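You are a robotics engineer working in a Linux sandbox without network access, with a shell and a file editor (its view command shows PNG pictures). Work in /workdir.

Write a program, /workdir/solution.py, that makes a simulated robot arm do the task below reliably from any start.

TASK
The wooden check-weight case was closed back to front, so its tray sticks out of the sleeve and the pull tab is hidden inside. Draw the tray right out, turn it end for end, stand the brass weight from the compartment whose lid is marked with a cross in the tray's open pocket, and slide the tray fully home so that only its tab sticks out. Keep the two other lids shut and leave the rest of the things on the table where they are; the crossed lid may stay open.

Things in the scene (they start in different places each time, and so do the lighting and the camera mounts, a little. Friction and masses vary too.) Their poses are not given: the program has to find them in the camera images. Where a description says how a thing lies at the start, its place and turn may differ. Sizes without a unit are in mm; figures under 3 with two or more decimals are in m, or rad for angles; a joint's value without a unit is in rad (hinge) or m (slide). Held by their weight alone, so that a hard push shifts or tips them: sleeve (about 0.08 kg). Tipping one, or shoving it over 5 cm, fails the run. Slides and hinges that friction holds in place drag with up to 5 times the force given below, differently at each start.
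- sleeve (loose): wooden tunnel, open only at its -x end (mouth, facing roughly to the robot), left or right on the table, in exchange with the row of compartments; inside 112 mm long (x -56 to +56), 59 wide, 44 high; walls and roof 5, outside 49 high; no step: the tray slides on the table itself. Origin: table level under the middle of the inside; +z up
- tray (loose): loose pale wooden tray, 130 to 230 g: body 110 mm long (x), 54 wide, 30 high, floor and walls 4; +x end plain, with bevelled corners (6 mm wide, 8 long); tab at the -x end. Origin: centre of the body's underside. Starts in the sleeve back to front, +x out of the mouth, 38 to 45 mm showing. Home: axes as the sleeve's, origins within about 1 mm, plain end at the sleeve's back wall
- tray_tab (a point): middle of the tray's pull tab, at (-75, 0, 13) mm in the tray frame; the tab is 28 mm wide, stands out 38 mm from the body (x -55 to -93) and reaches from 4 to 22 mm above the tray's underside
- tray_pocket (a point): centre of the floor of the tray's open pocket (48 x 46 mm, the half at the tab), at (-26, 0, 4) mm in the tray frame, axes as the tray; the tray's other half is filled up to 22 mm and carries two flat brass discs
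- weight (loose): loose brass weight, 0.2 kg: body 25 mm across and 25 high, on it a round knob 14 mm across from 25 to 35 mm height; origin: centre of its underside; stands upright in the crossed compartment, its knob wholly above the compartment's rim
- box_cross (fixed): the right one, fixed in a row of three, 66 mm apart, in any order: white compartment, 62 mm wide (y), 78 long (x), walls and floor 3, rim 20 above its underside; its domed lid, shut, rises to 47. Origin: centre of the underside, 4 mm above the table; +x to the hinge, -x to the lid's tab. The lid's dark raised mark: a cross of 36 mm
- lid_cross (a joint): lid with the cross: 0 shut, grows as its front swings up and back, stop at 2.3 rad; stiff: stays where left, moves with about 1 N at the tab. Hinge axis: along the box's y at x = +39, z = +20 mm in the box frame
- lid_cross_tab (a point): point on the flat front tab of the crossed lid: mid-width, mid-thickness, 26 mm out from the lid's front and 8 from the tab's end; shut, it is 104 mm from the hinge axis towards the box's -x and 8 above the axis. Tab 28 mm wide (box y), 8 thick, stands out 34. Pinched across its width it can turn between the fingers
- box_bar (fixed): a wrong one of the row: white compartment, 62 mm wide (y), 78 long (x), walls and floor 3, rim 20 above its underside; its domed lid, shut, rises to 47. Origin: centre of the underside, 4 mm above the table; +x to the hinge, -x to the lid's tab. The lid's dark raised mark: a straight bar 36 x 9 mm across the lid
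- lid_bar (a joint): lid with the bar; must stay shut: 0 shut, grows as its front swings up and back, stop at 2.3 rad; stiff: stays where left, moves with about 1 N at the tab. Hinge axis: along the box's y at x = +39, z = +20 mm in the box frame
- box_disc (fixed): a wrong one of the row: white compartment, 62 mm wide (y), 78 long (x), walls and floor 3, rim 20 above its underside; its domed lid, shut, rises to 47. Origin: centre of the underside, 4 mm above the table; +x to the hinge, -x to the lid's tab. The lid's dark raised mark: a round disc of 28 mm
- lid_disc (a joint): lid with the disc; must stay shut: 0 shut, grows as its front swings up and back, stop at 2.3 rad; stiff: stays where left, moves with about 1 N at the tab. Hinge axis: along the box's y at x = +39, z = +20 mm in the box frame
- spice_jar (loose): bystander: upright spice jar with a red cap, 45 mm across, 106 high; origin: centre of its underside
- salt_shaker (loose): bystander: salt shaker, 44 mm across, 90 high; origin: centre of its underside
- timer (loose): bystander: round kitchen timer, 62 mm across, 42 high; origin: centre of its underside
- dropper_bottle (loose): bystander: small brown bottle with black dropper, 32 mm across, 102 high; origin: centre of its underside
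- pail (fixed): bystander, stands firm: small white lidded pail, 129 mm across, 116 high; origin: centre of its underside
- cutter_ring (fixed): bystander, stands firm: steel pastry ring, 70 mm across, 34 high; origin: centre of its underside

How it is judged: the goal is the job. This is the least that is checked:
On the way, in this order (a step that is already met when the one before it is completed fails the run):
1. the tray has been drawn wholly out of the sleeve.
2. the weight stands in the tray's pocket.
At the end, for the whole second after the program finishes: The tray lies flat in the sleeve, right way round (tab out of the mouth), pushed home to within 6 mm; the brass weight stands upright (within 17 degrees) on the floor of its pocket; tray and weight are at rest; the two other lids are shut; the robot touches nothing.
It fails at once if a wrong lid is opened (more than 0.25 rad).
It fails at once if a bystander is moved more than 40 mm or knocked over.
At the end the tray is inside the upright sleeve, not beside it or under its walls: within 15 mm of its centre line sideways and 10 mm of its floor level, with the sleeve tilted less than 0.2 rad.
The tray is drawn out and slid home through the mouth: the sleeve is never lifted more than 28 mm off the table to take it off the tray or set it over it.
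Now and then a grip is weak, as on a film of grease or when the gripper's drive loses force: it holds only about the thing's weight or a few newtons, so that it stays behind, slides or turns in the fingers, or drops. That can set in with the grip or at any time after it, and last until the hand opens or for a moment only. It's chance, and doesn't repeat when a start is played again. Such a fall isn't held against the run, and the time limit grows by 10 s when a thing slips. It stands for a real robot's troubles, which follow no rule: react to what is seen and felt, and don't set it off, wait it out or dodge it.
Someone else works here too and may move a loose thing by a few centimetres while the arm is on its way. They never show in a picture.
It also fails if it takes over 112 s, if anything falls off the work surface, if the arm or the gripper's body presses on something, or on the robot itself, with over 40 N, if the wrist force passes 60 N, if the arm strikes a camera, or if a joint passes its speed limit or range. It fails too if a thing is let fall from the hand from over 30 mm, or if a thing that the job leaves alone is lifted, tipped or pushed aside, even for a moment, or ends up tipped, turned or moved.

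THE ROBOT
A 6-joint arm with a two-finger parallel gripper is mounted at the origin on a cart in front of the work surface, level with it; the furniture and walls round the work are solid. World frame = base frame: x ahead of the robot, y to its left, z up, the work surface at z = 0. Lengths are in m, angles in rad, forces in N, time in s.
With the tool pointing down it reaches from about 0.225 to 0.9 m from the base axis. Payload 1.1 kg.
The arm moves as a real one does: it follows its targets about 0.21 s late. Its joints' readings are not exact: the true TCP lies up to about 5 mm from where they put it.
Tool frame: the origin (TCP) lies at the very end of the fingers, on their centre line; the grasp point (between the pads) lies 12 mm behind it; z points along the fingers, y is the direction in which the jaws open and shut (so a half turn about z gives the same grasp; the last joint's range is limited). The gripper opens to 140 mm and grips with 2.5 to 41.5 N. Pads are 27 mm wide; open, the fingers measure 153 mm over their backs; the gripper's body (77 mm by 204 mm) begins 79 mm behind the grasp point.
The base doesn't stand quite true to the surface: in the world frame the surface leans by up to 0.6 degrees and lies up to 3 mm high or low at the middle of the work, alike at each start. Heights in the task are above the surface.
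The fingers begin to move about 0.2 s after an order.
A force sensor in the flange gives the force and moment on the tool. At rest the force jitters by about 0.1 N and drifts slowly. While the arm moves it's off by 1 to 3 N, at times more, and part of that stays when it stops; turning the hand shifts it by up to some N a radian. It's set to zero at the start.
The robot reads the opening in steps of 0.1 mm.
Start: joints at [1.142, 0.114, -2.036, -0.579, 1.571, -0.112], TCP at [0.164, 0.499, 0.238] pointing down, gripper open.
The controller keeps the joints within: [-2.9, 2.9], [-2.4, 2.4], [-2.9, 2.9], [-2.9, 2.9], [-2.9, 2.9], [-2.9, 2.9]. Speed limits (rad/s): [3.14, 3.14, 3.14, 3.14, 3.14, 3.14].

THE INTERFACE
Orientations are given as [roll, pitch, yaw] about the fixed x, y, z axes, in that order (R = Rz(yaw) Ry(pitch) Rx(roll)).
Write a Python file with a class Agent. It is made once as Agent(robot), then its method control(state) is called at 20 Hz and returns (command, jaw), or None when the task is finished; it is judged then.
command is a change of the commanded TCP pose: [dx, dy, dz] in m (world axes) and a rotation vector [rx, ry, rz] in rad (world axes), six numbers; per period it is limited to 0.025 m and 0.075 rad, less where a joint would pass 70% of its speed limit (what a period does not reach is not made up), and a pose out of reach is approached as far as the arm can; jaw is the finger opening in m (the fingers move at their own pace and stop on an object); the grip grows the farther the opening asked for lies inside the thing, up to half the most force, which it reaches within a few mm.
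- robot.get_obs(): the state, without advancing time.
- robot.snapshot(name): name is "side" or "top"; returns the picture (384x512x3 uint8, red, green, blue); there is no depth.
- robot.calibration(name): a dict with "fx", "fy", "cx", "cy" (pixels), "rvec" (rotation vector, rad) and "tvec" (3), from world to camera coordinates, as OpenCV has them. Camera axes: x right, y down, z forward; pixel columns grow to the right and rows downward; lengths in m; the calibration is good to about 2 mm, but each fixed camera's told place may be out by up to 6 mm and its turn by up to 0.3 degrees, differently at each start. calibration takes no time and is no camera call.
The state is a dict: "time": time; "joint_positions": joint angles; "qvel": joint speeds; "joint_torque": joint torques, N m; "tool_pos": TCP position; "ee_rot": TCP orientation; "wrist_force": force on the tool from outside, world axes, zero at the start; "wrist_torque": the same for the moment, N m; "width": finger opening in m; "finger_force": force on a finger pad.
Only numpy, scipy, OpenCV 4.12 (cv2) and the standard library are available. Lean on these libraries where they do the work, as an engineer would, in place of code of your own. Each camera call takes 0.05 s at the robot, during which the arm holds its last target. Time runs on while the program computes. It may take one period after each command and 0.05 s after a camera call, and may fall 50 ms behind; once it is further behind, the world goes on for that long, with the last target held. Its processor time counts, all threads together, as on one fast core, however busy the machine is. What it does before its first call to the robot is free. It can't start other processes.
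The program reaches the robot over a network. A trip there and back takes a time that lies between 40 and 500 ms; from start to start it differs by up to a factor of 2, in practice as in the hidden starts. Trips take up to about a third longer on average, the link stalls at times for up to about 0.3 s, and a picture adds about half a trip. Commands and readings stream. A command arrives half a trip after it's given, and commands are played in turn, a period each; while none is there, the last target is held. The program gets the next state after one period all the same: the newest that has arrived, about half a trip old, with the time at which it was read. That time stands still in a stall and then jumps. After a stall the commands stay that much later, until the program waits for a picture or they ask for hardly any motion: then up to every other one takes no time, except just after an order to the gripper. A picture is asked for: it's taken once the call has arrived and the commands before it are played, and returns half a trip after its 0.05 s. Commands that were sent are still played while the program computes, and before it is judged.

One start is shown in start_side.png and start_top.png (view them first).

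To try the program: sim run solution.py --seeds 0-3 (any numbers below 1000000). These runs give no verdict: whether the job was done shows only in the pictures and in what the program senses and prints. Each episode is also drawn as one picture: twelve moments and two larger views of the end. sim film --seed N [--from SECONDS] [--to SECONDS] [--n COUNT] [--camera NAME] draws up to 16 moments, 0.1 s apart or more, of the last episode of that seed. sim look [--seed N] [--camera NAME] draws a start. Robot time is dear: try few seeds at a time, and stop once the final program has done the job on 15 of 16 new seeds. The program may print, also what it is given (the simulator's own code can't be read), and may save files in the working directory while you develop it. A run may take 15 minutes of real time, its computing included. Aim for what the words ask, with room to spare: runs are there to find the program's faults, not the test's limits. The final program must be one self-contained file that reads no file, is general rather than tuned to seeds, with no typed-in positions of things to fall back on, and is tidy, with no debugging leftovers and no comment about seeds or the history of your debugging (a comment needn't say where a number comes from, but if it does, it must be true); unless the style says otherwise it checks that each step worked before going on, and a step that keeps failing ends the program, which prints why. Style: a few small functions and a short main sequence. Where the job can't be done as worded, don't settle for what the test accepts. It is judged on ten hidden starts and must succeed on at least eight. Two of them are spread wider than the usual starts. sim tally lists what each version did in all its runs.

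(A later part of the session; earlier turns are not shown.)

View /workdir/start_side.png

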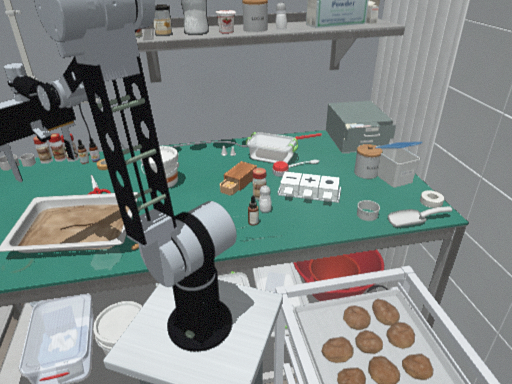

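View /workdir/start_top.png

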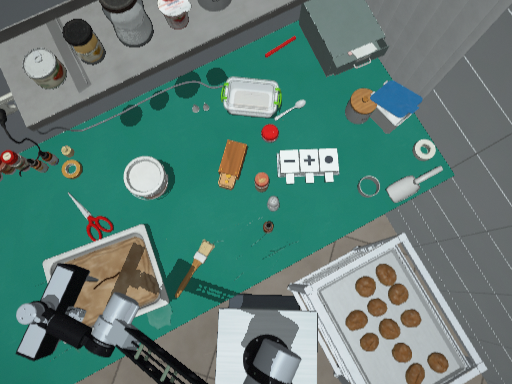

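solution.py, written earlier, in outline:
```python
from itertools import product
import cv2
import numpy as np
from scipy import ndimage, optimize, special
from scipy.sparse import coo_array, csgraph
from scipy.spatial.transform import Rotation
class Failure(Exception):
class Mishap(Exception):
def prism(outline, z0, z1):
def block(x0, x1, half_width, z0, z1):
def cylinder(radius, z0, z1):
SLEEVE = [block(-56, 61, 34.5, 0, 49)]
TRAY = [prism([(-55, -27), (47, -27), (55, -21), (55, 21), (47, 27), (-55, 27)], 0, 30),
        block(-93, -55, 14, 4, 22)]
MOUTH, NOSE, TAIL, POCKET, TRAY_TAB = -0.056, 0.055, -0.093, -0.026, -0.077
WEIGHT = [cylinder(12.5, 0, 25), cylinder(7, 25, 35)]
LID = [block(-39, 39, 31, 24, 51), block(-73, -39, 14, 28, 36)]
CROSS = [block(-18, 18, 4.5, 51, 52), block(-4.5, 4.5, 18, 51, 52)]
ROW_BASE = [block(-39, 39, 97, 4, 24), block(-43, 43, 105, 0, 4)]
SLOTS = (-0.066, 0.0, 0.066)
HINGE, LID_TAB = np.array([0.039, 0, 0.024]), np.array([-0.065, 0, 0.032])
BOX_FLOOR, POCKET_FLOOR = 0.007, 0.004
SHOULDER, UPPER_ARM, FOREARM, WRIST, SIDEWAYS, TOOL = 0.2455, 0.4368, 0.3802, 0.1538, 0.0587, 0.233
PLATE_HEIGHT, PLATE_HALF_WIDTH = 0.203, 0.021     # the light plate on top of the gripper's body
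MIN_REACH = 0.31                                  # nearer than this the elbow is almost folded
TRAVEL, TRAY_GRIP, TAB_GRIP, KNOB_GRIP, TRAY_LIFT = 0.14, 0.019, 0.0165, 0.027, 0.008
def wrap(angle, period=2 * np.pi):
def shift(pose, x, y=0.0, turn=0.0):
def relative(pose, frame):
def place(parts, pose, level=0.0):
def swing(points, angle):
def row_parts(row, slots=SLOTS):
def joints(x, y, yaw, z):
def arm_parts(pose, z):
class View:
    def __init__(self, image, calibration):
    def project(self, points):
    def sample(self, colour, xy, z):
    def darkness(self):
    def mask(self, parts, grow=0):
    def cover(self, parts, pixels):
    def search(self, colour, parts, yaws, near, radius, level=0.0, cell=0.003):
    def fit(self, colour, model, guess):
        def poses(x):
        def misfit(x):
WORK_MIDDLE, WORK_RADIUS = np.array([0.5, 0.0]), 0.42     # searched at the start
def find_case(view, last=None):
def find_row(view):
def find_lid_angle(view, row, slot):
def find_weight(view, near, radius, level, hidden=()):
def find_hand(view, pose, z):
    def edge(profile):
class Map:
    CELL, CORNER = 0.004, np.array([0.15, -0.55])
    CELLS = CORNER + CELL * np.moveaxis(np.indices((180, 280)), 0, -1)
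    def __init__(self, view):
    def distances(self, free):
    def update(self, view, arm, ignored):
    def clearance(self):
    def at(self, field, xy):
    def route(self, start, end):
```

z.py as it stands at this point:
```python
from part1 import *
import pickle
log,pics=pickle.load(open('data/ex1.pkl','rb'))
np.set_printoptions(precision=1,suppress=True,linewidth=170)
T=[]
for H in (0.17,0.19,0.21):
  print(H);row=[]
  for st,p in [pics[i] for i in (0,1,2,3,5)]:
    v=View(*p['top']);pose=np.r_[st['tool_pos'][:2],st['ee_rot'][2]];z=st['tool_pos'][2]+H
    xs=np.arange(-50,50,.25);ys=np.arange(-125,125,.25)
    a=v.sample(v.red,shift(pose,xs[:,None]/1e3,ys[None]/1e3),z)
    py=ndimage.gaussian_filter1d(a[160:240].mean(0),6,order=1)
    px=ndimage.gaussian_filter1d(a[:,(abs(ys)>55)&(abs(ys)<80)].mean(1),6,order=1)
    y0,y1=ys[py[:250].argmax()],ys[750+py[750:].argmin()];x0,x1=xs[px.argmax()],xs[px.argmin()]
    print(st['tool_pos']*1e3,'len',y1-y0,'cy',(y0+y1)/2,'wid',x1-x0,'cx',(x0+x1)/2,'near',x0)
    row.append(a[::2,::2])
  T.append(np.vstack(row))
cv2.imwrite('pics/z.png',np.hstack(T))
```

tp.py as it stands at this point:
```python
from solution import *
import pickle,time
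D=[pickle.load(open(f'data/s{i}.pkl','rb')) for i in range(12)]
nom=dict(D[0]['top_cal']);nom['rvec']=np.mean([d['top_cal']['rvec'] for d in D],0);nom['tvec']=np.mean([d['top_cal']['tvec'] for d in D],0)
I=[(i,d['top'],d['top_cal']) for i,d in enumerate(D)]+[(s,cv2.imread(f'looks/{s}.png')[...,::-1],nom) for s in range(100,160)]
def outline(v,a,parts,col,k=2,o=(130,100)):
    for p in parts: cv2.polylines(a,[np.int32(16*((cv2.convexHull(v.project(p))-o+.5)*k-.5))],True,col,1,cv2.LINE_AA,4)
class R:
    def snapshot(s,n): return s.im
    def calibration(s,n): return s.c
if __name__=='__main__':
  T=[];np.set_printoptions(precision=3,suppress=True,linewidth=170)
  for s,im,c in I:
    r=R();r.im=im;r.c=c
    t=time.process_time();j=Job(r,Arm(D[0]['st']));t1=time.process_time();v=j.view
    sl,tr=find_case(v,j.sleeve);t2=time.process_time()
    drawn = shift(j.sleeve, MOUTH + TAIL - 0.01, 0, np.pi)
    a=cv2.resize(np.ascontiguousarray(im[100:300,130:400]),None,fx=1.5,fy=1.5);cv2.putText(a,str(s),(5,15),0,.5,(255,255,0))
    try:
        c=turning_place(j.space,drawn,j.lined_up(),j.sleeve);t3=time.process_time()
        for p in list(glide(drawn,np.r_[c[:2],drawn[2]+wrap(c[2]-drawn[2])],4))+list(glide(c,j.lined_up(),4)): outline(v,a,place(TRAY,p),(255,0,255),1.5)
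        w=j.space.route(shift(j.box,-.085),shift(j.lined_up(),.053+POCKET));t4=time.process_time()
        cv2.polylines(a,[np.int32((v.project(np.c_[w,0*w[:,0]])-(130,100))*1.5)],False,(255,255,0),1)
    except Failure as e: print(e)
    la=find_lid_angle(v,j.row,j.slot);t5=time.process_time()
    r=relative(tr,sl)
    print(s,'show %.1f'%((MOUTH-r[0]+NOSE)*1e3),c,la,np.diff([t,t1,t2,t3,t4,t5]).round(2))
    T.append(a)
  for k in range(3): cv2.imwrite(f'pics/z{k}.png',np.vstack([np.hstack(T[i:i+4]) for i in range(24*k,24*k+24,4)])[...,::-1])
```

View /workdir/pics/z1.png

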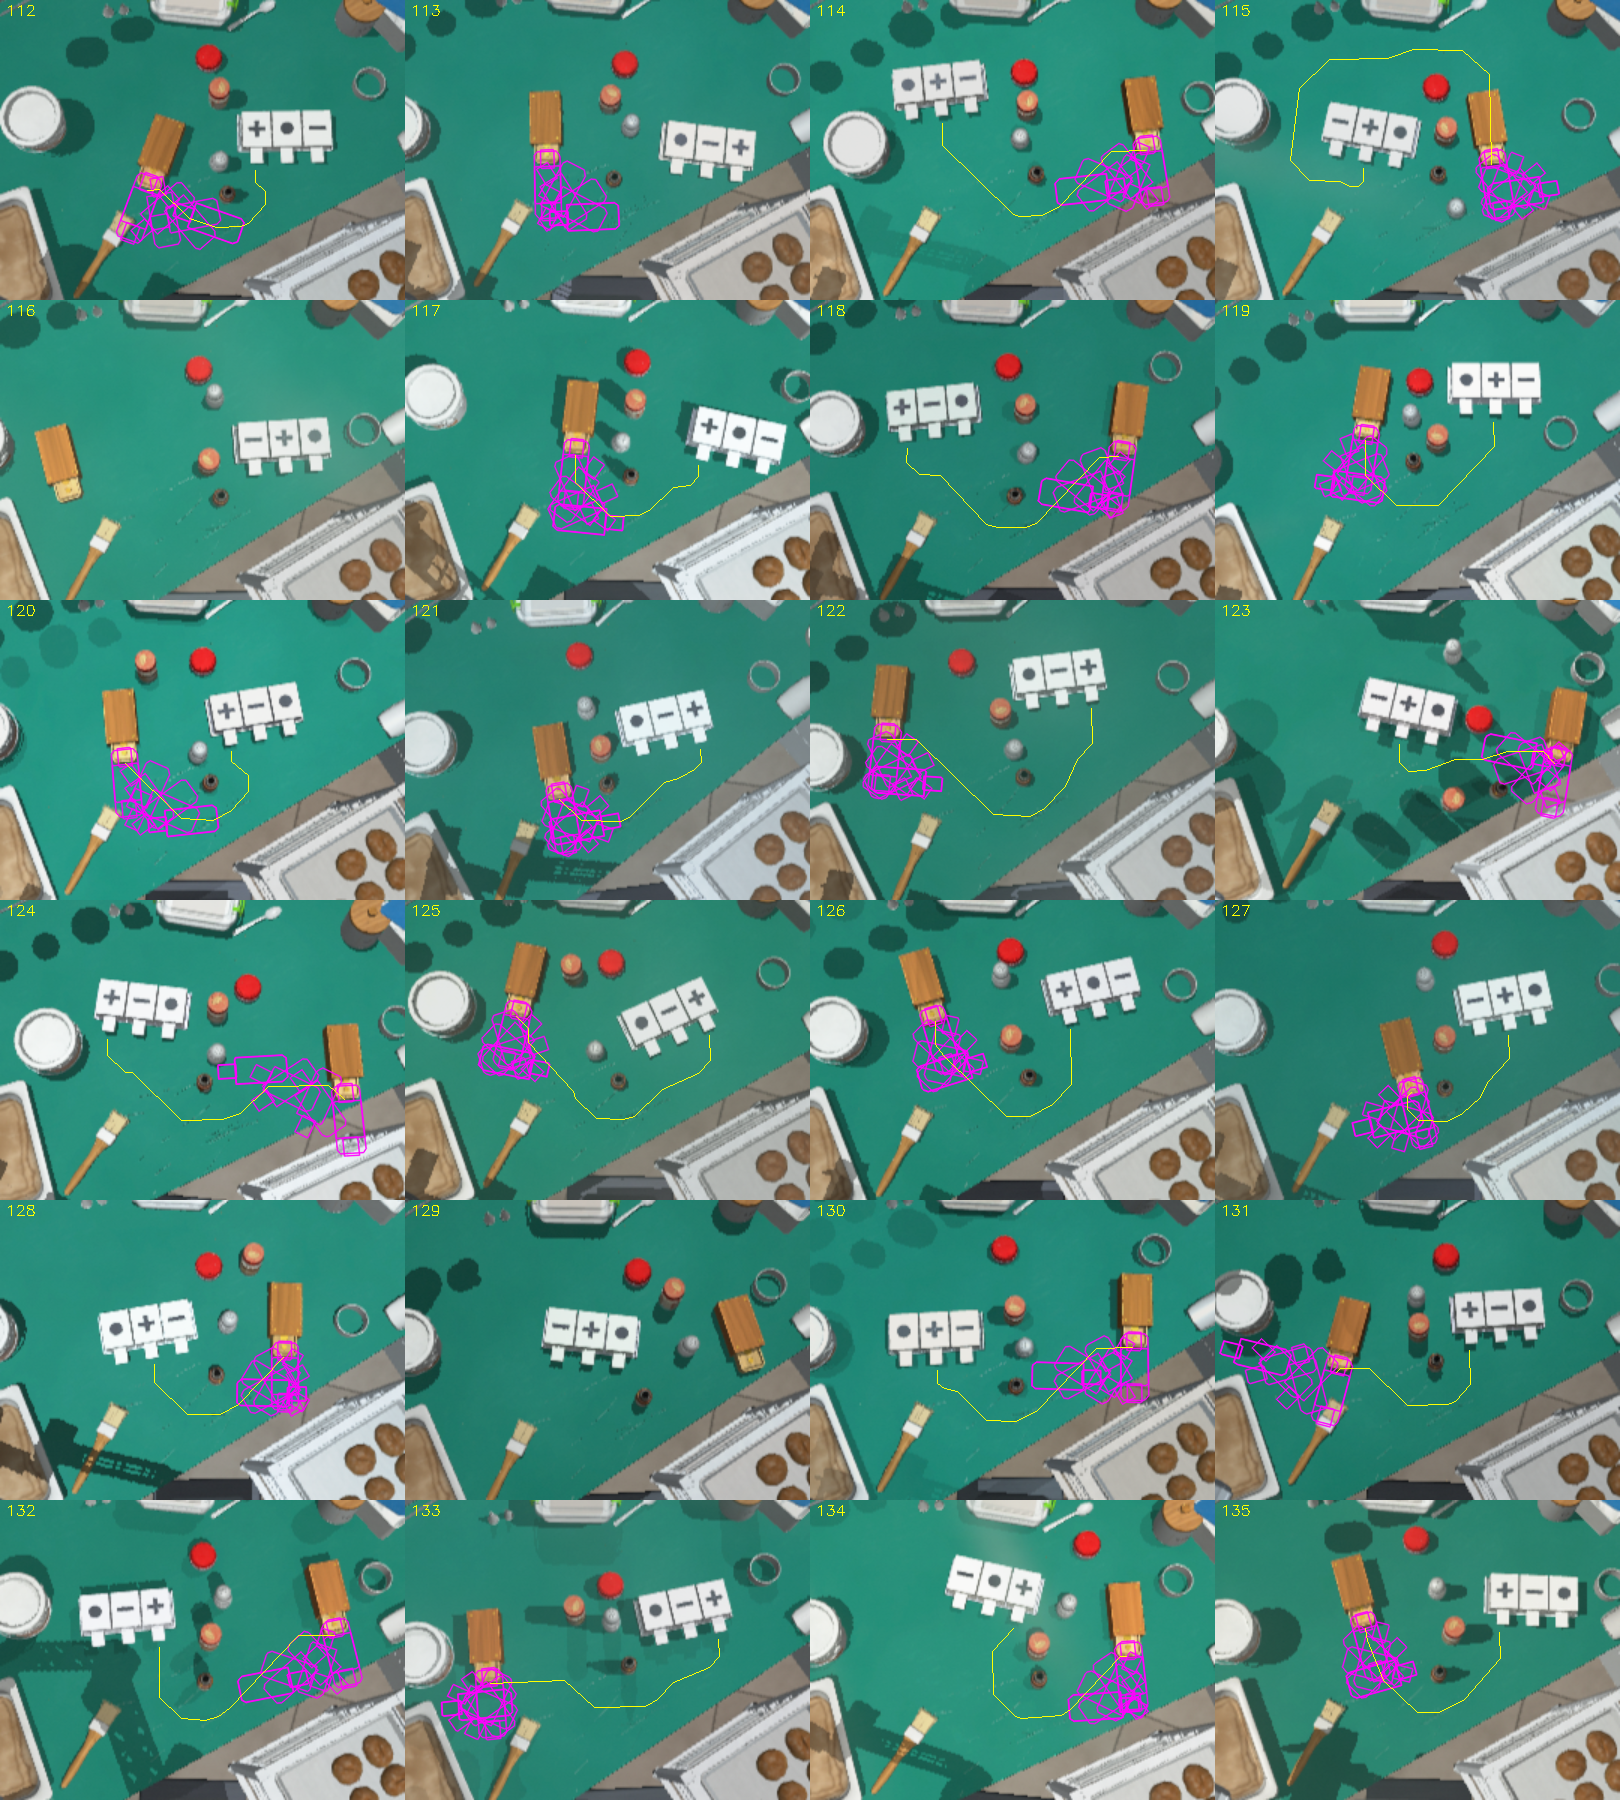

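```bash
cd /workdir; mkdir -p logs; cat > dbg.py <<'E'


# ---- development logging
import pickle, os, time
np.set_printoptions(precision=4, suppress=True, linewidth=170)
_L={'st':[],'pics':[]}; _A={}
def _now(): return _A['a'].arm.state['time']
def _save():
    pickle.dump(_L,open(f"/workdir/logs/{_L['id']}.pkl",'wb'))
_pic=Job.picture
def _picture(self):
    im,c=self.robot.snapshot('top'),self.robot.calibration('top')
    if 'id' not in _L: _L['id']='%d_%d'%(abs(c['tvec'][0])*1e5,os.getpid()); print('log',_L['id'])
    _L['pics'].append((_now(),im,c,self.arm.target.copy()))
    with open(f"/workdir/logs/{_L['id']}.pics",'ab') as f: pickle.dump(_L['pics'].pop(),f)
    return View(im,c)
Job.picture=_picture
def _wrap(cls,name,after=None):
    f=getattr(cls,name)
    def g(self,*a,**k):
        t=_now()
        r=yield from f(self,*a,**k)
        print('%5.1f-%5.1f %s'%(t,_now(),name),after(self,r) if after else '')
        return r
    setattr(cls,name,g)
def _case(s,r): return 'sleeve %s tray %s rel %s'%(s.sleeve,s.tray,relative(s.tray,s.sleeve))
_wrap(Job,'look_at_case',_case)
_wrap(Job,'look_at_box',lambda s,r:'lid %.2f weight %s'%(s.lid,None if s.weight is None else relative(s.weight,s.box)))
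_wrap(Job,'calibrate',lambda s,r:s.arm.sites[-1])
_wrap(Arm,'grip',lambda s,r:'w %.4f ff %.1f F %s at %s'%(s.state['width'],s.state['finger_force'],s.state['wrist_force'].round(1),s.here()))
_wrap(Arm,'feel_down',lambda s,r:'%s at %s'%(r,s.here()))
_ctl=Agent.control
def _control(self,st):
    _A['a']=self
    r=_ctl(self,st)
    if 'id' in _L:
        with open(f"/workdir/logs/{_L['id']}.st",'a') as f:
            f.write(' '.join('%.5f'%v for v in [st['time'],*self.arm.target,*self.arm.reading(),*st['wrist_force'],self.arm.jaw,st['width'],st['finger_force']])+'\n')
    return r
Agent.control=_control
E
cat solution.py dbg.py > ex2.py; cat >> ex2.py <<'E'
def run(self):
    yield from self.calibrate(np.r_[0.38,0.08,0.25],0.0)
    for p in ([0.338,0.21,-0.5],[0.31,0.226,-0.5],[0.27,0.25,-0.5]):
        yield from self.arm.lift(0.04)
        yield from self.arm.move(np.r_[p,0.04])
        yield from self.arm.lift(0.022,0.05)
        yield from self.arm.feel_down(0.002)
    yield from self.arm.lift(0.04)
Job.run=run
E
sim run ex2.py --seeds 0; cat solution.py dbg.py > dev.py; sim run dev.py --seeds 3
```

```text
seed 0: ran (21.97 s, 0.53 s of it while the program computed)
  peaks (forces smoothed over 0.04 s; joint_speed as a share of its limit): {'wrist_N': 20.9, 'joint_speed': 0.54}
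  printed:
    log 5905_2112
      4.6-  8.2 feel_down -0.00312818691039856 at [ 0.38    0.08    0.25   -0.0026]
      0.0-  8.2 calibrate (array([0.38, 0.08]), array([-0.0041, -0.002 ,  0.    , -0.0031]))
     10.0- 13.0 feel_down 0.011240777668653001 at [ 0.338   0.21   -0.5     0.0149]
     14.2- 16.6 feel_down 0.014275174765623178 at [ 0.31    0.226  -0.5     0.0179]
     17.8- 20.2 feel_down 0.013076788474511984 at [ 0.27    0.25   -0.5     0.0167]
    done
seed 0 drawn, picture: /workdir/pics/film_15_0.png
1 run
seed 3: ran (54.08 s, 1.38 s of it while the program computed)
  peaks (forces smoothed over 0.04 s; joint_speed as a share of its limit): {'wrist_N': 20.39, 'joint_speed': 0.46}
  printed:
    log 5072_2132
      5.5- 10.1 feel_down -0.005497022514631543 at [ 0.4175 -0.1742  0.25   -0.005 ]
      0.0- 10.1 calibrate (array([ 0.4175, -0.1742]), array([-0.0018,  0.0019,  0.    , -0.0055]))
     10.1- 11.3 look_at_case sleeve [ 0.6089 -0.1543  0.0413] tray [ 0.5643 -0.1564  3.188 ] rel [-0.0446 -0.0003 -3.1366]
     14.6- 15.4 grip w 0.0539 ff 20.7 F [-0.  -2.3 -0.1] at [ 0.534  -0.1579  0.0413  0.019 ]
     18.7- 20.6 feel_down 0.014534196189522482 at [ 0.4163 -0.1438 -1.5295  0.0205]
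     21.1- 24.3 look_at_case sleeve [ 0.6085 -0.1543  0.0415] tray [ 0.4198 -0.1728  1.6198] rel [-0.1893 -0.0107  1.5783]
     27.6- 28.4 grip w 0.0539 ff 20.7 F [-0.5 -0.3 -0.3] at [ 0.4204 -0.1848  1.6198  0.019 ]
     32.2- 33.6 feel_down 0.01522787564349997 at [ 0.5236 -0.1578  0.0415  0.0212]
     34.1- 35.4 look_at_case sleeve [ 0.6088 -0.1543  0.0419] tray [ 0.539  -0.1578  0.0471] rel [-0.0699 -0.0005  0.0052]
     39.3- 42.1 feel_down 0.03261812425410072 at [ 0.4991  0.0593 -0.2658  0.0386]
     35.4- 42.1 calibrate (array([0.4991, 0.0593]), array([ 0.0002,  0.0016,  0.    , -0.0034]))
     45.0- 45.7 grip w 0.0278 ff 20.8 F [-0.6 -4.7  0.1] at [ 0.4923  0.0611 -0.2658  0.028 ]
     50.7- 51.6 look_at_box lid 2.04 weight None
     51.6- 52.4 look_at_box lid 2.04 weight None
    stopped: the weight is not to be seen
seed 3 drawn, picture: /workdir/pics/film_16_3.png
1 run
```

```bash
cd /workdir; cat > lg.py <<'E'
import pickle,sys,glob,numpy as np,cv2
from solution import *
def pics(i):
    f=open(f'logs/{i}.pics','rb');L=[]
    while True:
        try:L.append(pickle.load(f))
        except EOFError:return L
def sheet(i,idx=None,k=2,n=4,box=(100,300,130,400),out='pics/z.png'):
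    P=pics(i);T=[]
    for j in (idx or range(len(P))):
        t,im,c,tg=P[j];a=cv2.resize(im[box[0]:box[1],box[2]:box[3]],None,fx=k,fy=k,interpolation=cv2.INTER_NEAREST);cv2.putText(a,'%d t=%.1f'%(j,t),(5,15),0,.5,(255,255,0));T.append(a)
    while len(T)%n:T.append(0*T[0])
    cv2.imwrite(out,np.vstack([np.hstack(T[i:i+n]) for i in range(0,len(T),n)])[...,::-1])
def st(i,t0,t1,step=2):
    np.set_printoptions(precision=4,suppress=True,linewidth=190)
    A=np.loadtxt(f'logs/{i}.st');A=A[(A[:,0]>t0)&(A[:,0]<t1)][::step]
    for a in A: print('%.2f'%a[0],a[1:5],a[5:9],a[9:12].round(1),a[12:14],round(a[14],1))
if __name__=='__main__': sheet(sys.argv[1])
E
python3 lg.py 5072_2132; python3 -c "
from lg import *
st('5072_2132',45,50.5);sheet('5072_2132',[10],k=12,n=1,box=(130,200,200,270),out='pics/z2.png')"
```

View /workdir/pics/z.png

View /workdir/pics/z2.png

```text
45.02 [ 0.4925  0.0628 -0.2658  0.0246] [ 0.493   0.0635 -0.2657  0.0257] [-0.3 -2.3 -0.3] [0.023 0.05 ] 0.0
45.12 [ 0.4925  0.0628 -0.2658  0.0246] [ 0.4929  0.0635 -0.2657  0.0255] [-0.1 -2.5 -0.7] [0.023 0.05 ] 0.0
45.23 [ 0.4925  0.0628 -0.2658  0.0246] [ 0.4928  0.0635 -0.2657  0.0254] [-0.2 -2.5 -0.7] [0.023 0.05 ] 0.0
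45.33 [ 0.4925  0.0628 -0.2658  0.0246] [ 0.4928  0.0635 -0.2657  0.0254] [-0.1 -2.5 -0.6] [0.023 0.05 ] 0.0
45.42 [ 0.4925  0.0628 -0.2658  0.0246] [ 0.4928  0.0635 -0.2657  0.0254] [-0.  -2.3 -0.5] [0.023  0.0412] 0.0
45.52 [ 0.4925  0.0628 -0.2658  0.0246] [ 0.4927  0.0631 -0.2659  0.0253] [-0.9 -3.8  0.6] [0.023  0.0278] 20.8
45.62 [ 0.4925  0.0628 -0.2658  0.0246] [ 0.4927  0.0631 -0.2659  0.0253] [-0.8 -4.   0.4] [0.023  0.0278] 20.8
45.73 [ 0.4926  0.0627 -0.2658  0.0255] [ 0.4927  0.0631 -0.266   0.0253] [-0.6 -4.7  0.1] [0.023  0.0278] 20.8
45.82 [ 0.4932  0.0626 -0.2658  0.03  ] [ 0.4927  0.0631 -0.266   0.0253] [-0.5 -5.   0.4] [0.023  0.0278] 20.7
45.92 [ 0.4945  0.0622 -0.2658  0.0379] [ 0.4927  0.0631 -0.266   0.0253] [-0.4 -5.3  0.2] [0.023  0.0278] 20.7
46.02 [ 0.4968  0.0616 -0.2658  0.0466] [ 0.4927  0.0631 -0.266   0.0253] [-0.3 -5.7  0. ] [0.023  0.0278] 20.7
46.12 [ 0.4999  0.0607 -0.2658  0.0549] [ 0.4927  0.0631 -0.266   0.0262] [ 3.7 -7.  -4.8] [0.023  0.0278] 20.7
46.21 [ 0.5036  0.0597 -0.2658  0.063 ] [ 0.493   0.063  -0.2663  0.0292] [ 4.  -6.8 -4.8] [0.023  0.0278] 20.7
46.32 [ 0.5081  0.0585 -0.2658  0.0707] [ 0.4939  0.0627 -0.2665  0.0358] [ 2.3 -6.5 -5.3] [0.023  0.0278] 20.7
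46.42 [ 0.5131  0.0571 -0.2658  0.078 ] [ 0.4956  0.0622 -0.2662  0.0439] [ 1.3 -7.5 -5. ] [0.023  0.0278] 20.7
46.52 [ 0.5189  0.0556 -0.2658  0.0847] [ 0.4981  0.0614 -0.266   0.052 ] [-1.  -7.3 -4.7] [0.023  0.0278] 20.7
46.62 [ 0.5251  0.0539 -0.2658  0.0909] [ 0.5014  0.0605 -0.2659  0.0602] [-3.2 -7.9 -3.1] [0.023  0.0278] 20.7
46.73 [ 0.5319  0.052  -0.2658  0.0965] [ 0.5054  0.0593 -0.2658  0.0678] [-4.8 -7.  -2.4] [0.023  0.0278] 20.7
46.83 [ 0.5391  0.0501 -0.2658  0.1015] [ 0.5099  0.058  -0.2657  0.0749] [-6.4 -7.1 -0.7] [0.023  0.0278] 20.7
46.92 [ 0.5466  0.048  -0.2658  0.1058] [ 0.5149  0.0566 -0.2656  0.0815] [-9.3 -7.2  2.4] [0.023  0.0278] 20.8
47.01 [ 0.5546  0.0458 -0.2658  0.1094] [ 0.5196  0.0553 -0.2655  0.0868] [-12.3  -7.1   5.3] [0.023  0.0278] 20.8
47.12 [ 0.5627  0.0436 -0.2658  0.1123] [ 0.5273  0.0532 -0.2655  0.094 ] [-14.6  -8.7   9.4] [0.023  0.0278] 20.8
47.23 [ 0.5712  0.0413 -0.2658  0.1145] [ 0.5352  0.0509 -0.2657  0.1   ] [-14.2  -8.7  12.2] [0.023  0.0278] 20.8
47.33 [ 0.5797  0.039  -0.2658  0.1159] [ 0.5439  0.0484 -0.2662  0.1057] [-8.8 -9.8  4.9] [0.023  0.0278] 20.8
47.42 [ 0.5883  0.0366 -0.2658  0.1166] [ 0.5518  0.0462 -0.2666  0.1099] [-8.3 -9.1  6.9] [0.023  0.0278] 20.8
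47.52 [ 0.597   0.0343 -0.2658  0.1165] [ 0.5612  0.0435 -0.267   0.1138] [-7.3 -9.7  6.1] [0.023  0.0278] 20.8
47.62 [ 0.6056  0.0319 -0.2658  0.1157] [ 0.5699  0.0411 -0.2672  0.1166] [ -7.  -11.2   6. ] [0.023  0.0278] 20.8
47.72 [ 0.6141  0.0296 -0.2658  0.1141] [ 0.578   0.0388 -0.2674  0.1184] [-5.  -9.9  7.2] [0.023  0.0278] 20.8
47.82 [ 0.6225  0.0273 -0.2658  0.1119] [ 0.5869  0.0363 -0.2676  0.1197] [ -5.3 -10.5   6.4] [0.023  0.0278] 20.8
47.92 [ 0.6306  0.0251 -0.2658  0.1089] [ 0.5966  0.0336 -0.2677  0.1202] [ -4.2 -10.4   5.8] [0.023  0.0278] 20.8
48.02 [ 0.6385  0.0229 -0.2658  0.1052] [ 0.6054  0.0311 -0.2679  0.1198] [ -4.4 -10.8   5.7] [0.023  0.0278] 20.8
48.12 [ 0.6453  0.0211 -0.2658  0.1013] [ 0.6135  0.0289 -0.268   0.1188] [ -4.3 -10.7   6. ] [0.023  0.0278] 20.8
48.23 [ 0.649   0.0201 -0.2658  0.0989] [ 0.6228  0.0263 -0.2681  0.1168] [ -2.8 -10.5   6. ] [0.023  0.0278] 20.8
48.33 [ 0.6498  0.0199 -0.2658  0.0984] [ 0.6311  0.024  -0.2682  0.1142] [-2.4 -9.9  5.7] [0.023  0.0278] 20.8
48.42 [ 0.6498  0.0199 -0.2658  0.0984] [ 0.6385  0.022  -0.2683  0.1112] [ -1.5 -10.3   5.4] [0.023  0.0278] 20.8
48.52 [ 0.6498  0.0199 -0.2658  0.0984] [ 0.6451  0.0201 -0.2684  0.1079] [ -1.8 -10.1   5.3] [0.023  0.0278] 20.8
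48.61 [ 0.6498  0.0199 -0.2658  0.0984] [ 0.6491  0.019  -0.2685  0.1056] [ -1.2 -10.2   5.2] [0.023  0.0278] 20.8
48.73 [ 0.6498  0.0199 -0.2658  0.0984] [ 0.6515  0.0184 -0.2684  0.1042] [ -1.5 -10.4   5. ] [0.023  0.0278] 20.8
48.83 [ 0.6498  0.0199 -0.2658  0.0984] [ 0.6522  0.0182 -0.2683  0.1037] [ -1.2 -10.2   4.8] [0.023  0.0278] 20.8
48.91 [ 0.6498  0.0199 -0.2658  0.0984] [ 0.6524  0.0181 -0.2683  0.1036] [ -1.4 -10.2   4.9] [0.023  0.0278] 20.8
49.02 [ 0.6498  0.0199 -0.2658  0.0984] [ 0.6525  0.0181 -0.2683  0.1035] [ -1.3 -10.3   4.8] [0.023  0.0278] 20.8
49.11 [ 0.6498  0.0199 -0.2658  0.0984] [ 0.6526  0.0181 -0.2683  0.1035] [ -1.4 -10.1   4.7] [0.023  0.0278] 20.8
49.22 [ 0.6498  0.0199 -0.2658  0.0984] [ 0.6526  0.0181 -0.2683  0.1035] [ -1.5 -10.2   4.7] [0.023  0.0278] 20.8
49.33 [ 0.6498  0.0199 -0.2658  0.0984] [ 0.6526  0.0181 -0.2683  0.1034] [ -1.4 -10.5   4.8] [0.023  0.0278] 20.8
49.42 [ 0.6498  0.0199 -0.2658  0.0984] [ 0.6526  0.0181 -0.2683  0.1034] [ -1.4 -10.4   4.8] [0.023  0.0278] 20.8
49.52 [ 0.6498  0.0199 -0.2658  0.0984] [ 0.6526  0.0181 -0.2682  0.1034] [ -1.6 -10.1   4.7] [0.023  0.0278] 20.8
49.62 [ 0.6498  0.0199 -0.2658  0.0984] [ 0.6526  0.0181 -0.2682  0.1034] [ -1.4 -10.3   4.7] [0.023  0.0278] 20.8
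49.71 [ 0.6498  0.0199 -0.2658  0.0984] [ 0.6526  0.0181 -0.2682  0.1034] [ -1.2 -10.3   4.7] [0.023  0.0278] 20.8
49.82 [ 0.6498  0.0199 -0.2658  0.0984] [ 0.6526  0.0181 -0.2683  0.1034] [ -1.3 -10.2   4.9] [0.0438 0.0278] 20.8
49.92 [ 0.6498  0.0199 -0.2658  0.0984] [ 0.6526  0.0181 -0.2683  0.1034] [ -1.4 -10.3   5. ] [0.0438 0.0278] 20.8
50.02 [ 0.6498  0.0199 -0.2658  0.0984] [ 0.6526  0.0181 -0.2683  0.1034] [ -1.5 -10.3   4.8] [0.0438 0.0278] 20.8
50.12 [ 0.6498  0.0199 -0.2658  0.0984] [ 0.6526  0.0181 -0.2683  0.1034] [ -1.4 -10.5   4.9] [0.0438 0.0278] 20.8
50.22 [ 0.6498  0.0199 -0.2658  0.0984] [ 0.6526  0.0182 -0.2683  0.1034] [ 0.3 -8.7  2.8] [0.0438 0.0287] 2.4
50.33 [ 0.6498  0.0199 -0.2658  0.1013] [ 0.652   0.0207 -0.2668  0.1021] [-0.1 -2.9 -0.4] [0.0438 0.0413] 0.0
50.42 [ 0.6498  0.0199 -0.2658  0.1158] [ 0.6513  0.0209 -0.266   0.1009] [ 0.3 -2.9 -0.1] [0.0438 0.0435] 0.0
```

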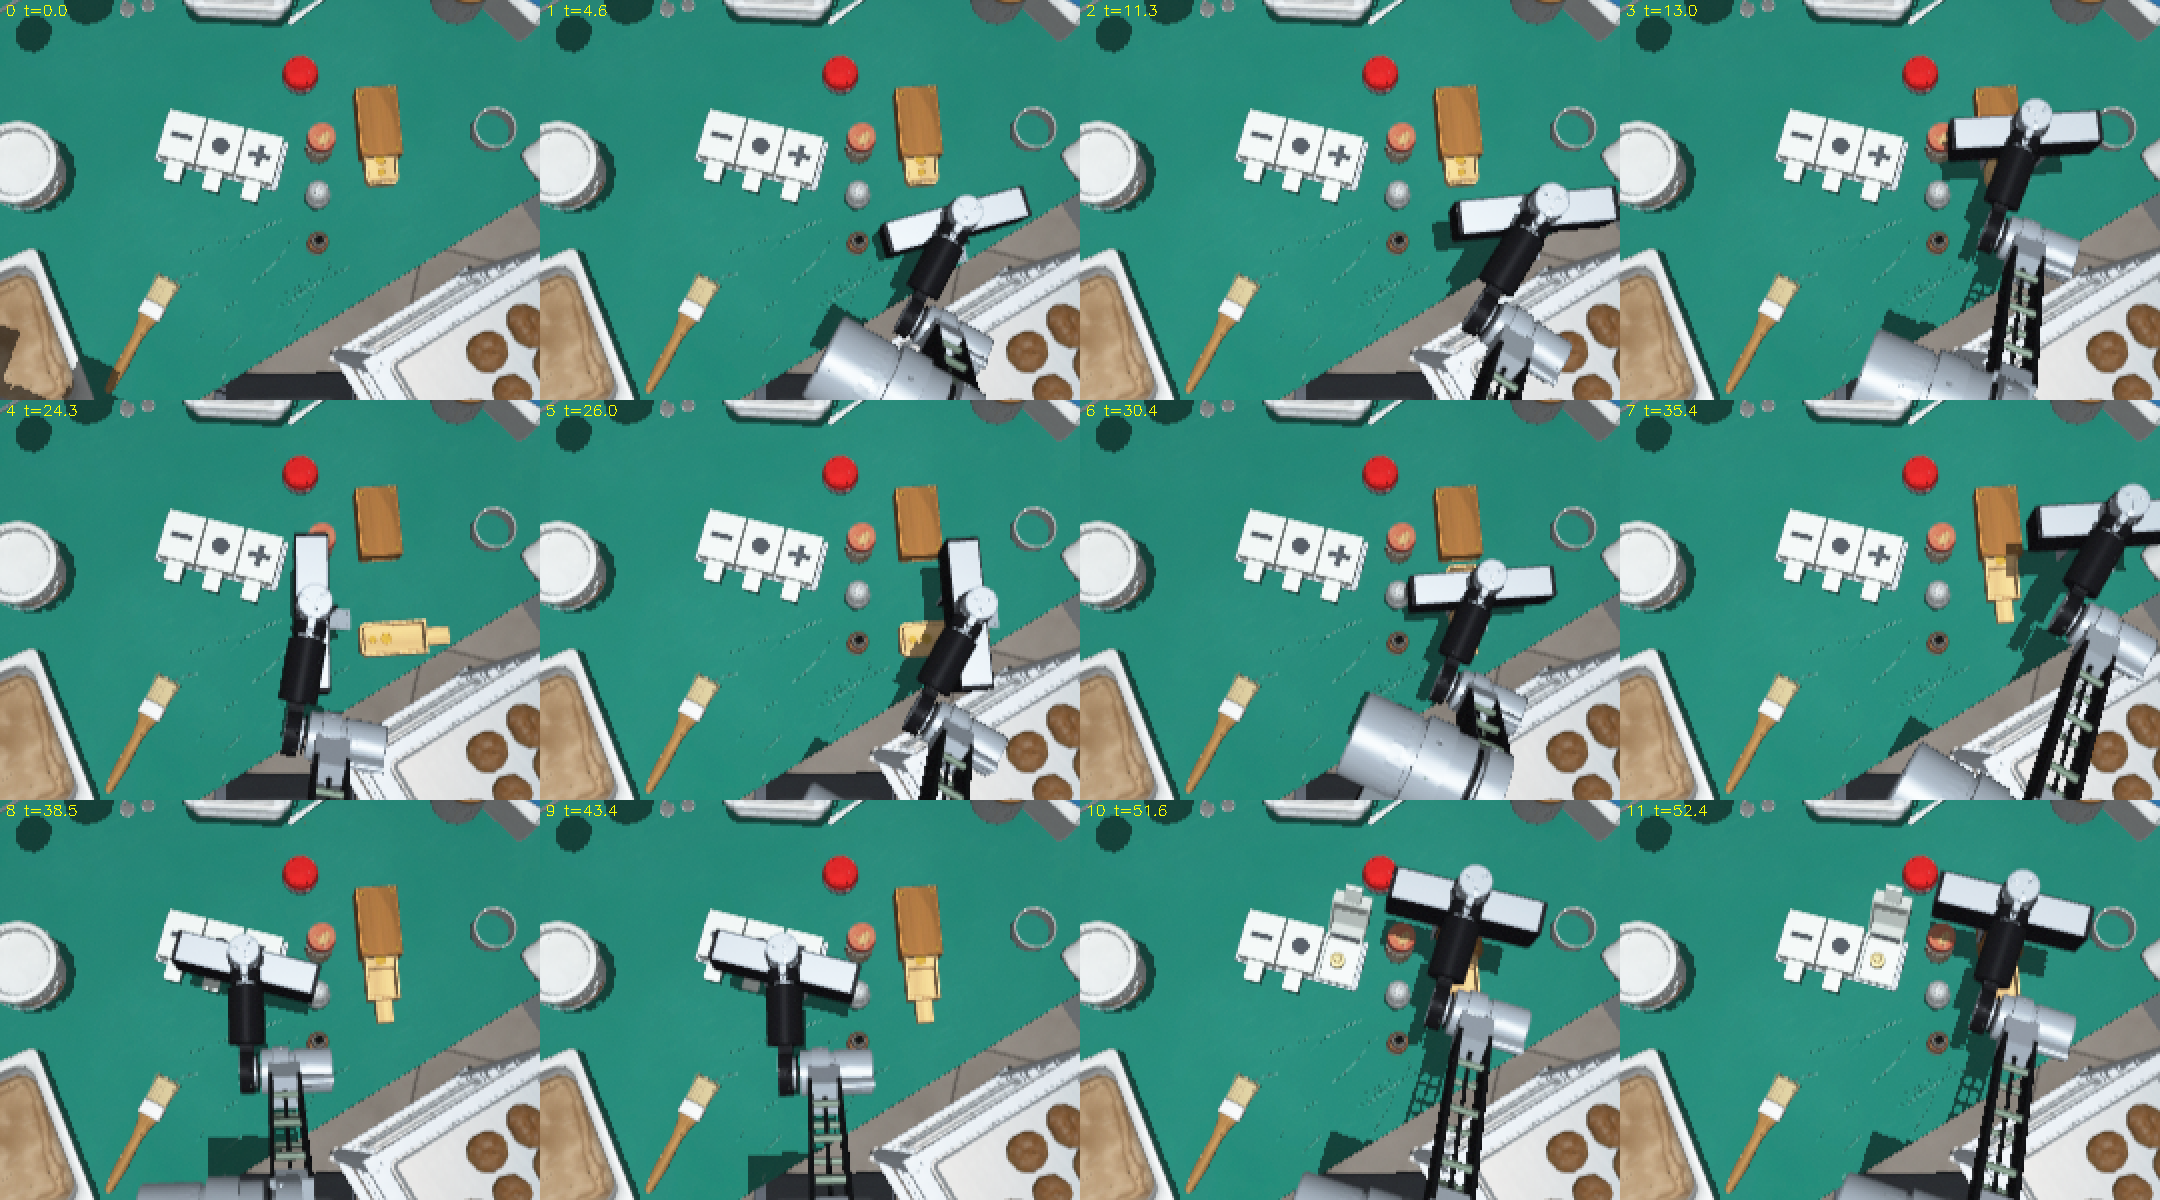

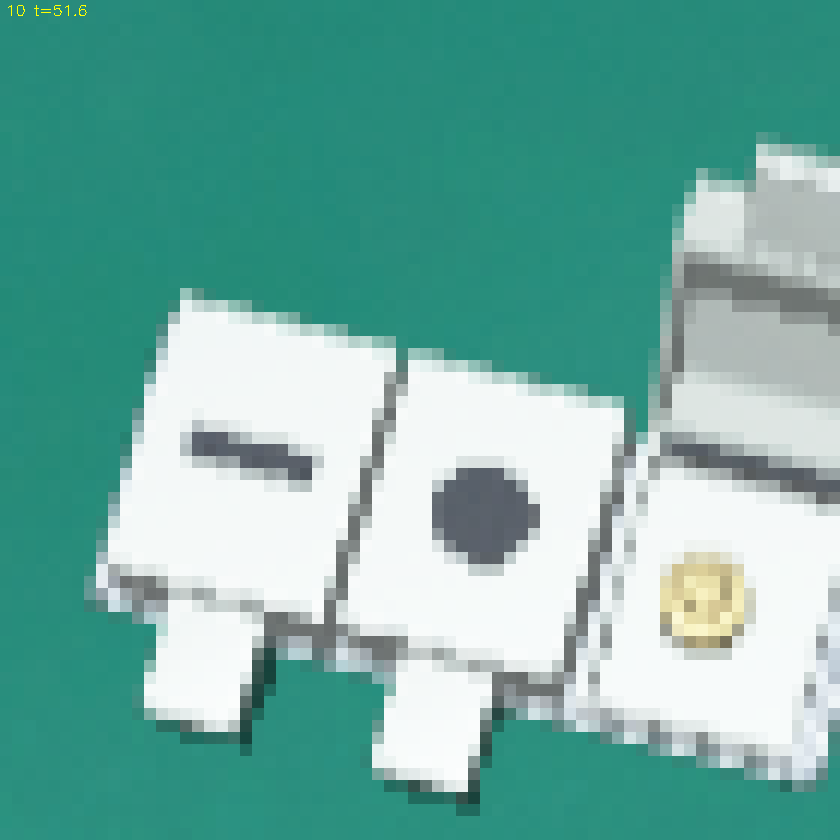

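```bash
cd /workdir; (for s in $(seq 160 219); do f=$(sim look --seed $s --camera top | awk '{print $2}'); mv $f looks/$s.png; done); sed -i 's/range(100,160)/range(100,220)/' tp.py; cat > z.py <<'E'
from tp import *
out=[]
for s,im,c in I:
    r=R();r.im=im;r.c=c
    j=Job(r,Arm(D[0]['st']));cl=j.space.clearance()
    L=np.arange(0.045,0.22,0.002)
    def first(w):
        p=shift(j.sleeve,MOUTH-L[:,None],np.linspace(-w,w,11)[None]);m=j.space.at(cl,p).min(1)<0.003
        return round(L[m.argmax()]*1e3) if m.any() else 999
    e=j.space.at(j.space.to_edge,shift(j.sleeve,MOUTH-L))<0
    side=j.space.at(cl,shift(j.sleeve,np.linspace(MOUTH-.11,MOUTH,20))).min()
    out.append((s,first(.027),first(.014),round(L[e.argmax()]*1e3) if e.any() else 999,round(side*1e3),round(np.hypot(*shift(j.sleeve,MOUTH-.135)[:2])*1e3)))
for k in (1,3,4,5): print(k,sorted(out,key=lambda o:o[k])[:22])
E
OMP_NUM_THREADS=1 python3 z.py
```

```text
1 [(201, 45, 53, 999, 12, 394), (150, 73, 73, 999, -13, 393), (184, 81, 81, 999, -15, 376), (216, 81, 93, 999, 15, 463), (197, 89, 93, 999, -7, 373), (165, 91, 91, 999, -14, 487), (8, 93, 91, 999, -4, 390), (189, 97, 99, 999, 4, 383), (217, 97, 97, 999, -10, 416), (131, 103, 101, 999, -5, 423), (112, 107, 109, 999, 7, 369), (139, 107, 107, 999, 5, 403), (153, 123, 139, 999, 30, 430), (4, 125, 125, 999, 20, 404), (105, 127, 147, 999, 33, 417), (200, 127, 129, 999, 24, 383), (116, 129, 141, 999, 35, 415), (192, 129, 129, 999, 22, 410), (102, 131, 171, 999, 37, 435), (195, 131, 165, 999, 36, 450), (120, 143, 999, 999, 43, 418), (181, 145, 147, 999, 41, 430)]
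3 [(124, 999, 999, 69, 136, 407), (129, 999, 999, 71, 105, 476), (158, 999, 999, 79, 102, 446), (141, 999, 999, 83, 162, 394), (188, 999, 999, 89, 142, 450), (123, 999, 999, 91, 97, 452), (5, 999, 999, 95, 150, 322), (159, 999, 999, 95, 137, 339), (148, 999, 999, 97, 133, 349), (191, 999, 999, 99, 117, 318), (147, 999, 999, 103, 161, 403), (160, 999, 999, 113, 167, 419), (178, 999, 999, 115, 84, 528), (151, 999, 999, 117, 78, 452), (130, 999, 999, 121, 132, 468), (152, 999, 999, 123, 139, 371), (142, 999, 999, 125, 73, 543), (114, 999, 999, 129, 111, 484), (7, 999, 999, 139, 158, 442), (106, 999, 999, 141, 114, 475), (174, 999, 999, 141, 82, 326), (109, 999, 999, 145, 115, 472)]
4 [(184, 81, 81, 999, -15, 376), (165, 91, 91, 999, -14, 487), (150, 73, 73, 999, -13, 393), (217, 97, 97, 999, -10, 416), (197, 89, 93, 999, -7, 373), (131, 103, 101, 999, -5, 423), (8, 93, 91, 999, -4, 390), (189, 97, 99, 999, 4, 383), (139, 107, 107, 999, 5, 403), (112, 107, 109, 999, 7, 369), (201, 45, 53, 999, 12, 394), (216, 81, 93, 999, 15, 463), (4, 125, 125, 999, 20, 404), (192, 129, 129, 999, 22, 410), (200, 127, 129, 999, 24, 383), (153, 123, 139, 999, 30, 430), (105, 127, 147, 999, 33, 417), (116, 129, 141, 999, 35, 415), (195, 131, 165, 999, 36, 450), (102, 131, 171, 999, 37, 435), (163, 999, 999, 999, 38, 424), (179, 147, 147, 999, 39, 452)]
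5 [(127, 999, 999, 193, 53, 308), (209, 999, 999, 209, 74, 311), (121, 999, 999, 999, 59, 318), (191, 999, 999, 99, 117, 318), (5, 999, 999, 95, 150, 322), (175, 999, 999, 155, 141, 322), (174, 999, 999, 141, 82, 326), (173, 999, 999, 165, 73, 329), (213, 999, 999, 145, 65, 329), (159, 999, 999, 95, 137, 339), (166, 999, 999, 145, 101, 339), (148, 999, 999, 97, 133, 349), (107, 999, 999, 999, 77, 352), (0, 999, 999, 999, 42, 363), (161, 999, 999, 157, 100, 364), (207, 999, 999, 999, 50, 366), (112, 107, 109, 999, 7, 369), (152, 999, 999, 123, 139, 371), (182, 999, 999, 195, 73, 372), (197, 89, 93, 999, -7, 373), (162, 999, 999, 157, 56, 375), (184, 81, 81, 999, -15, 376)]
```

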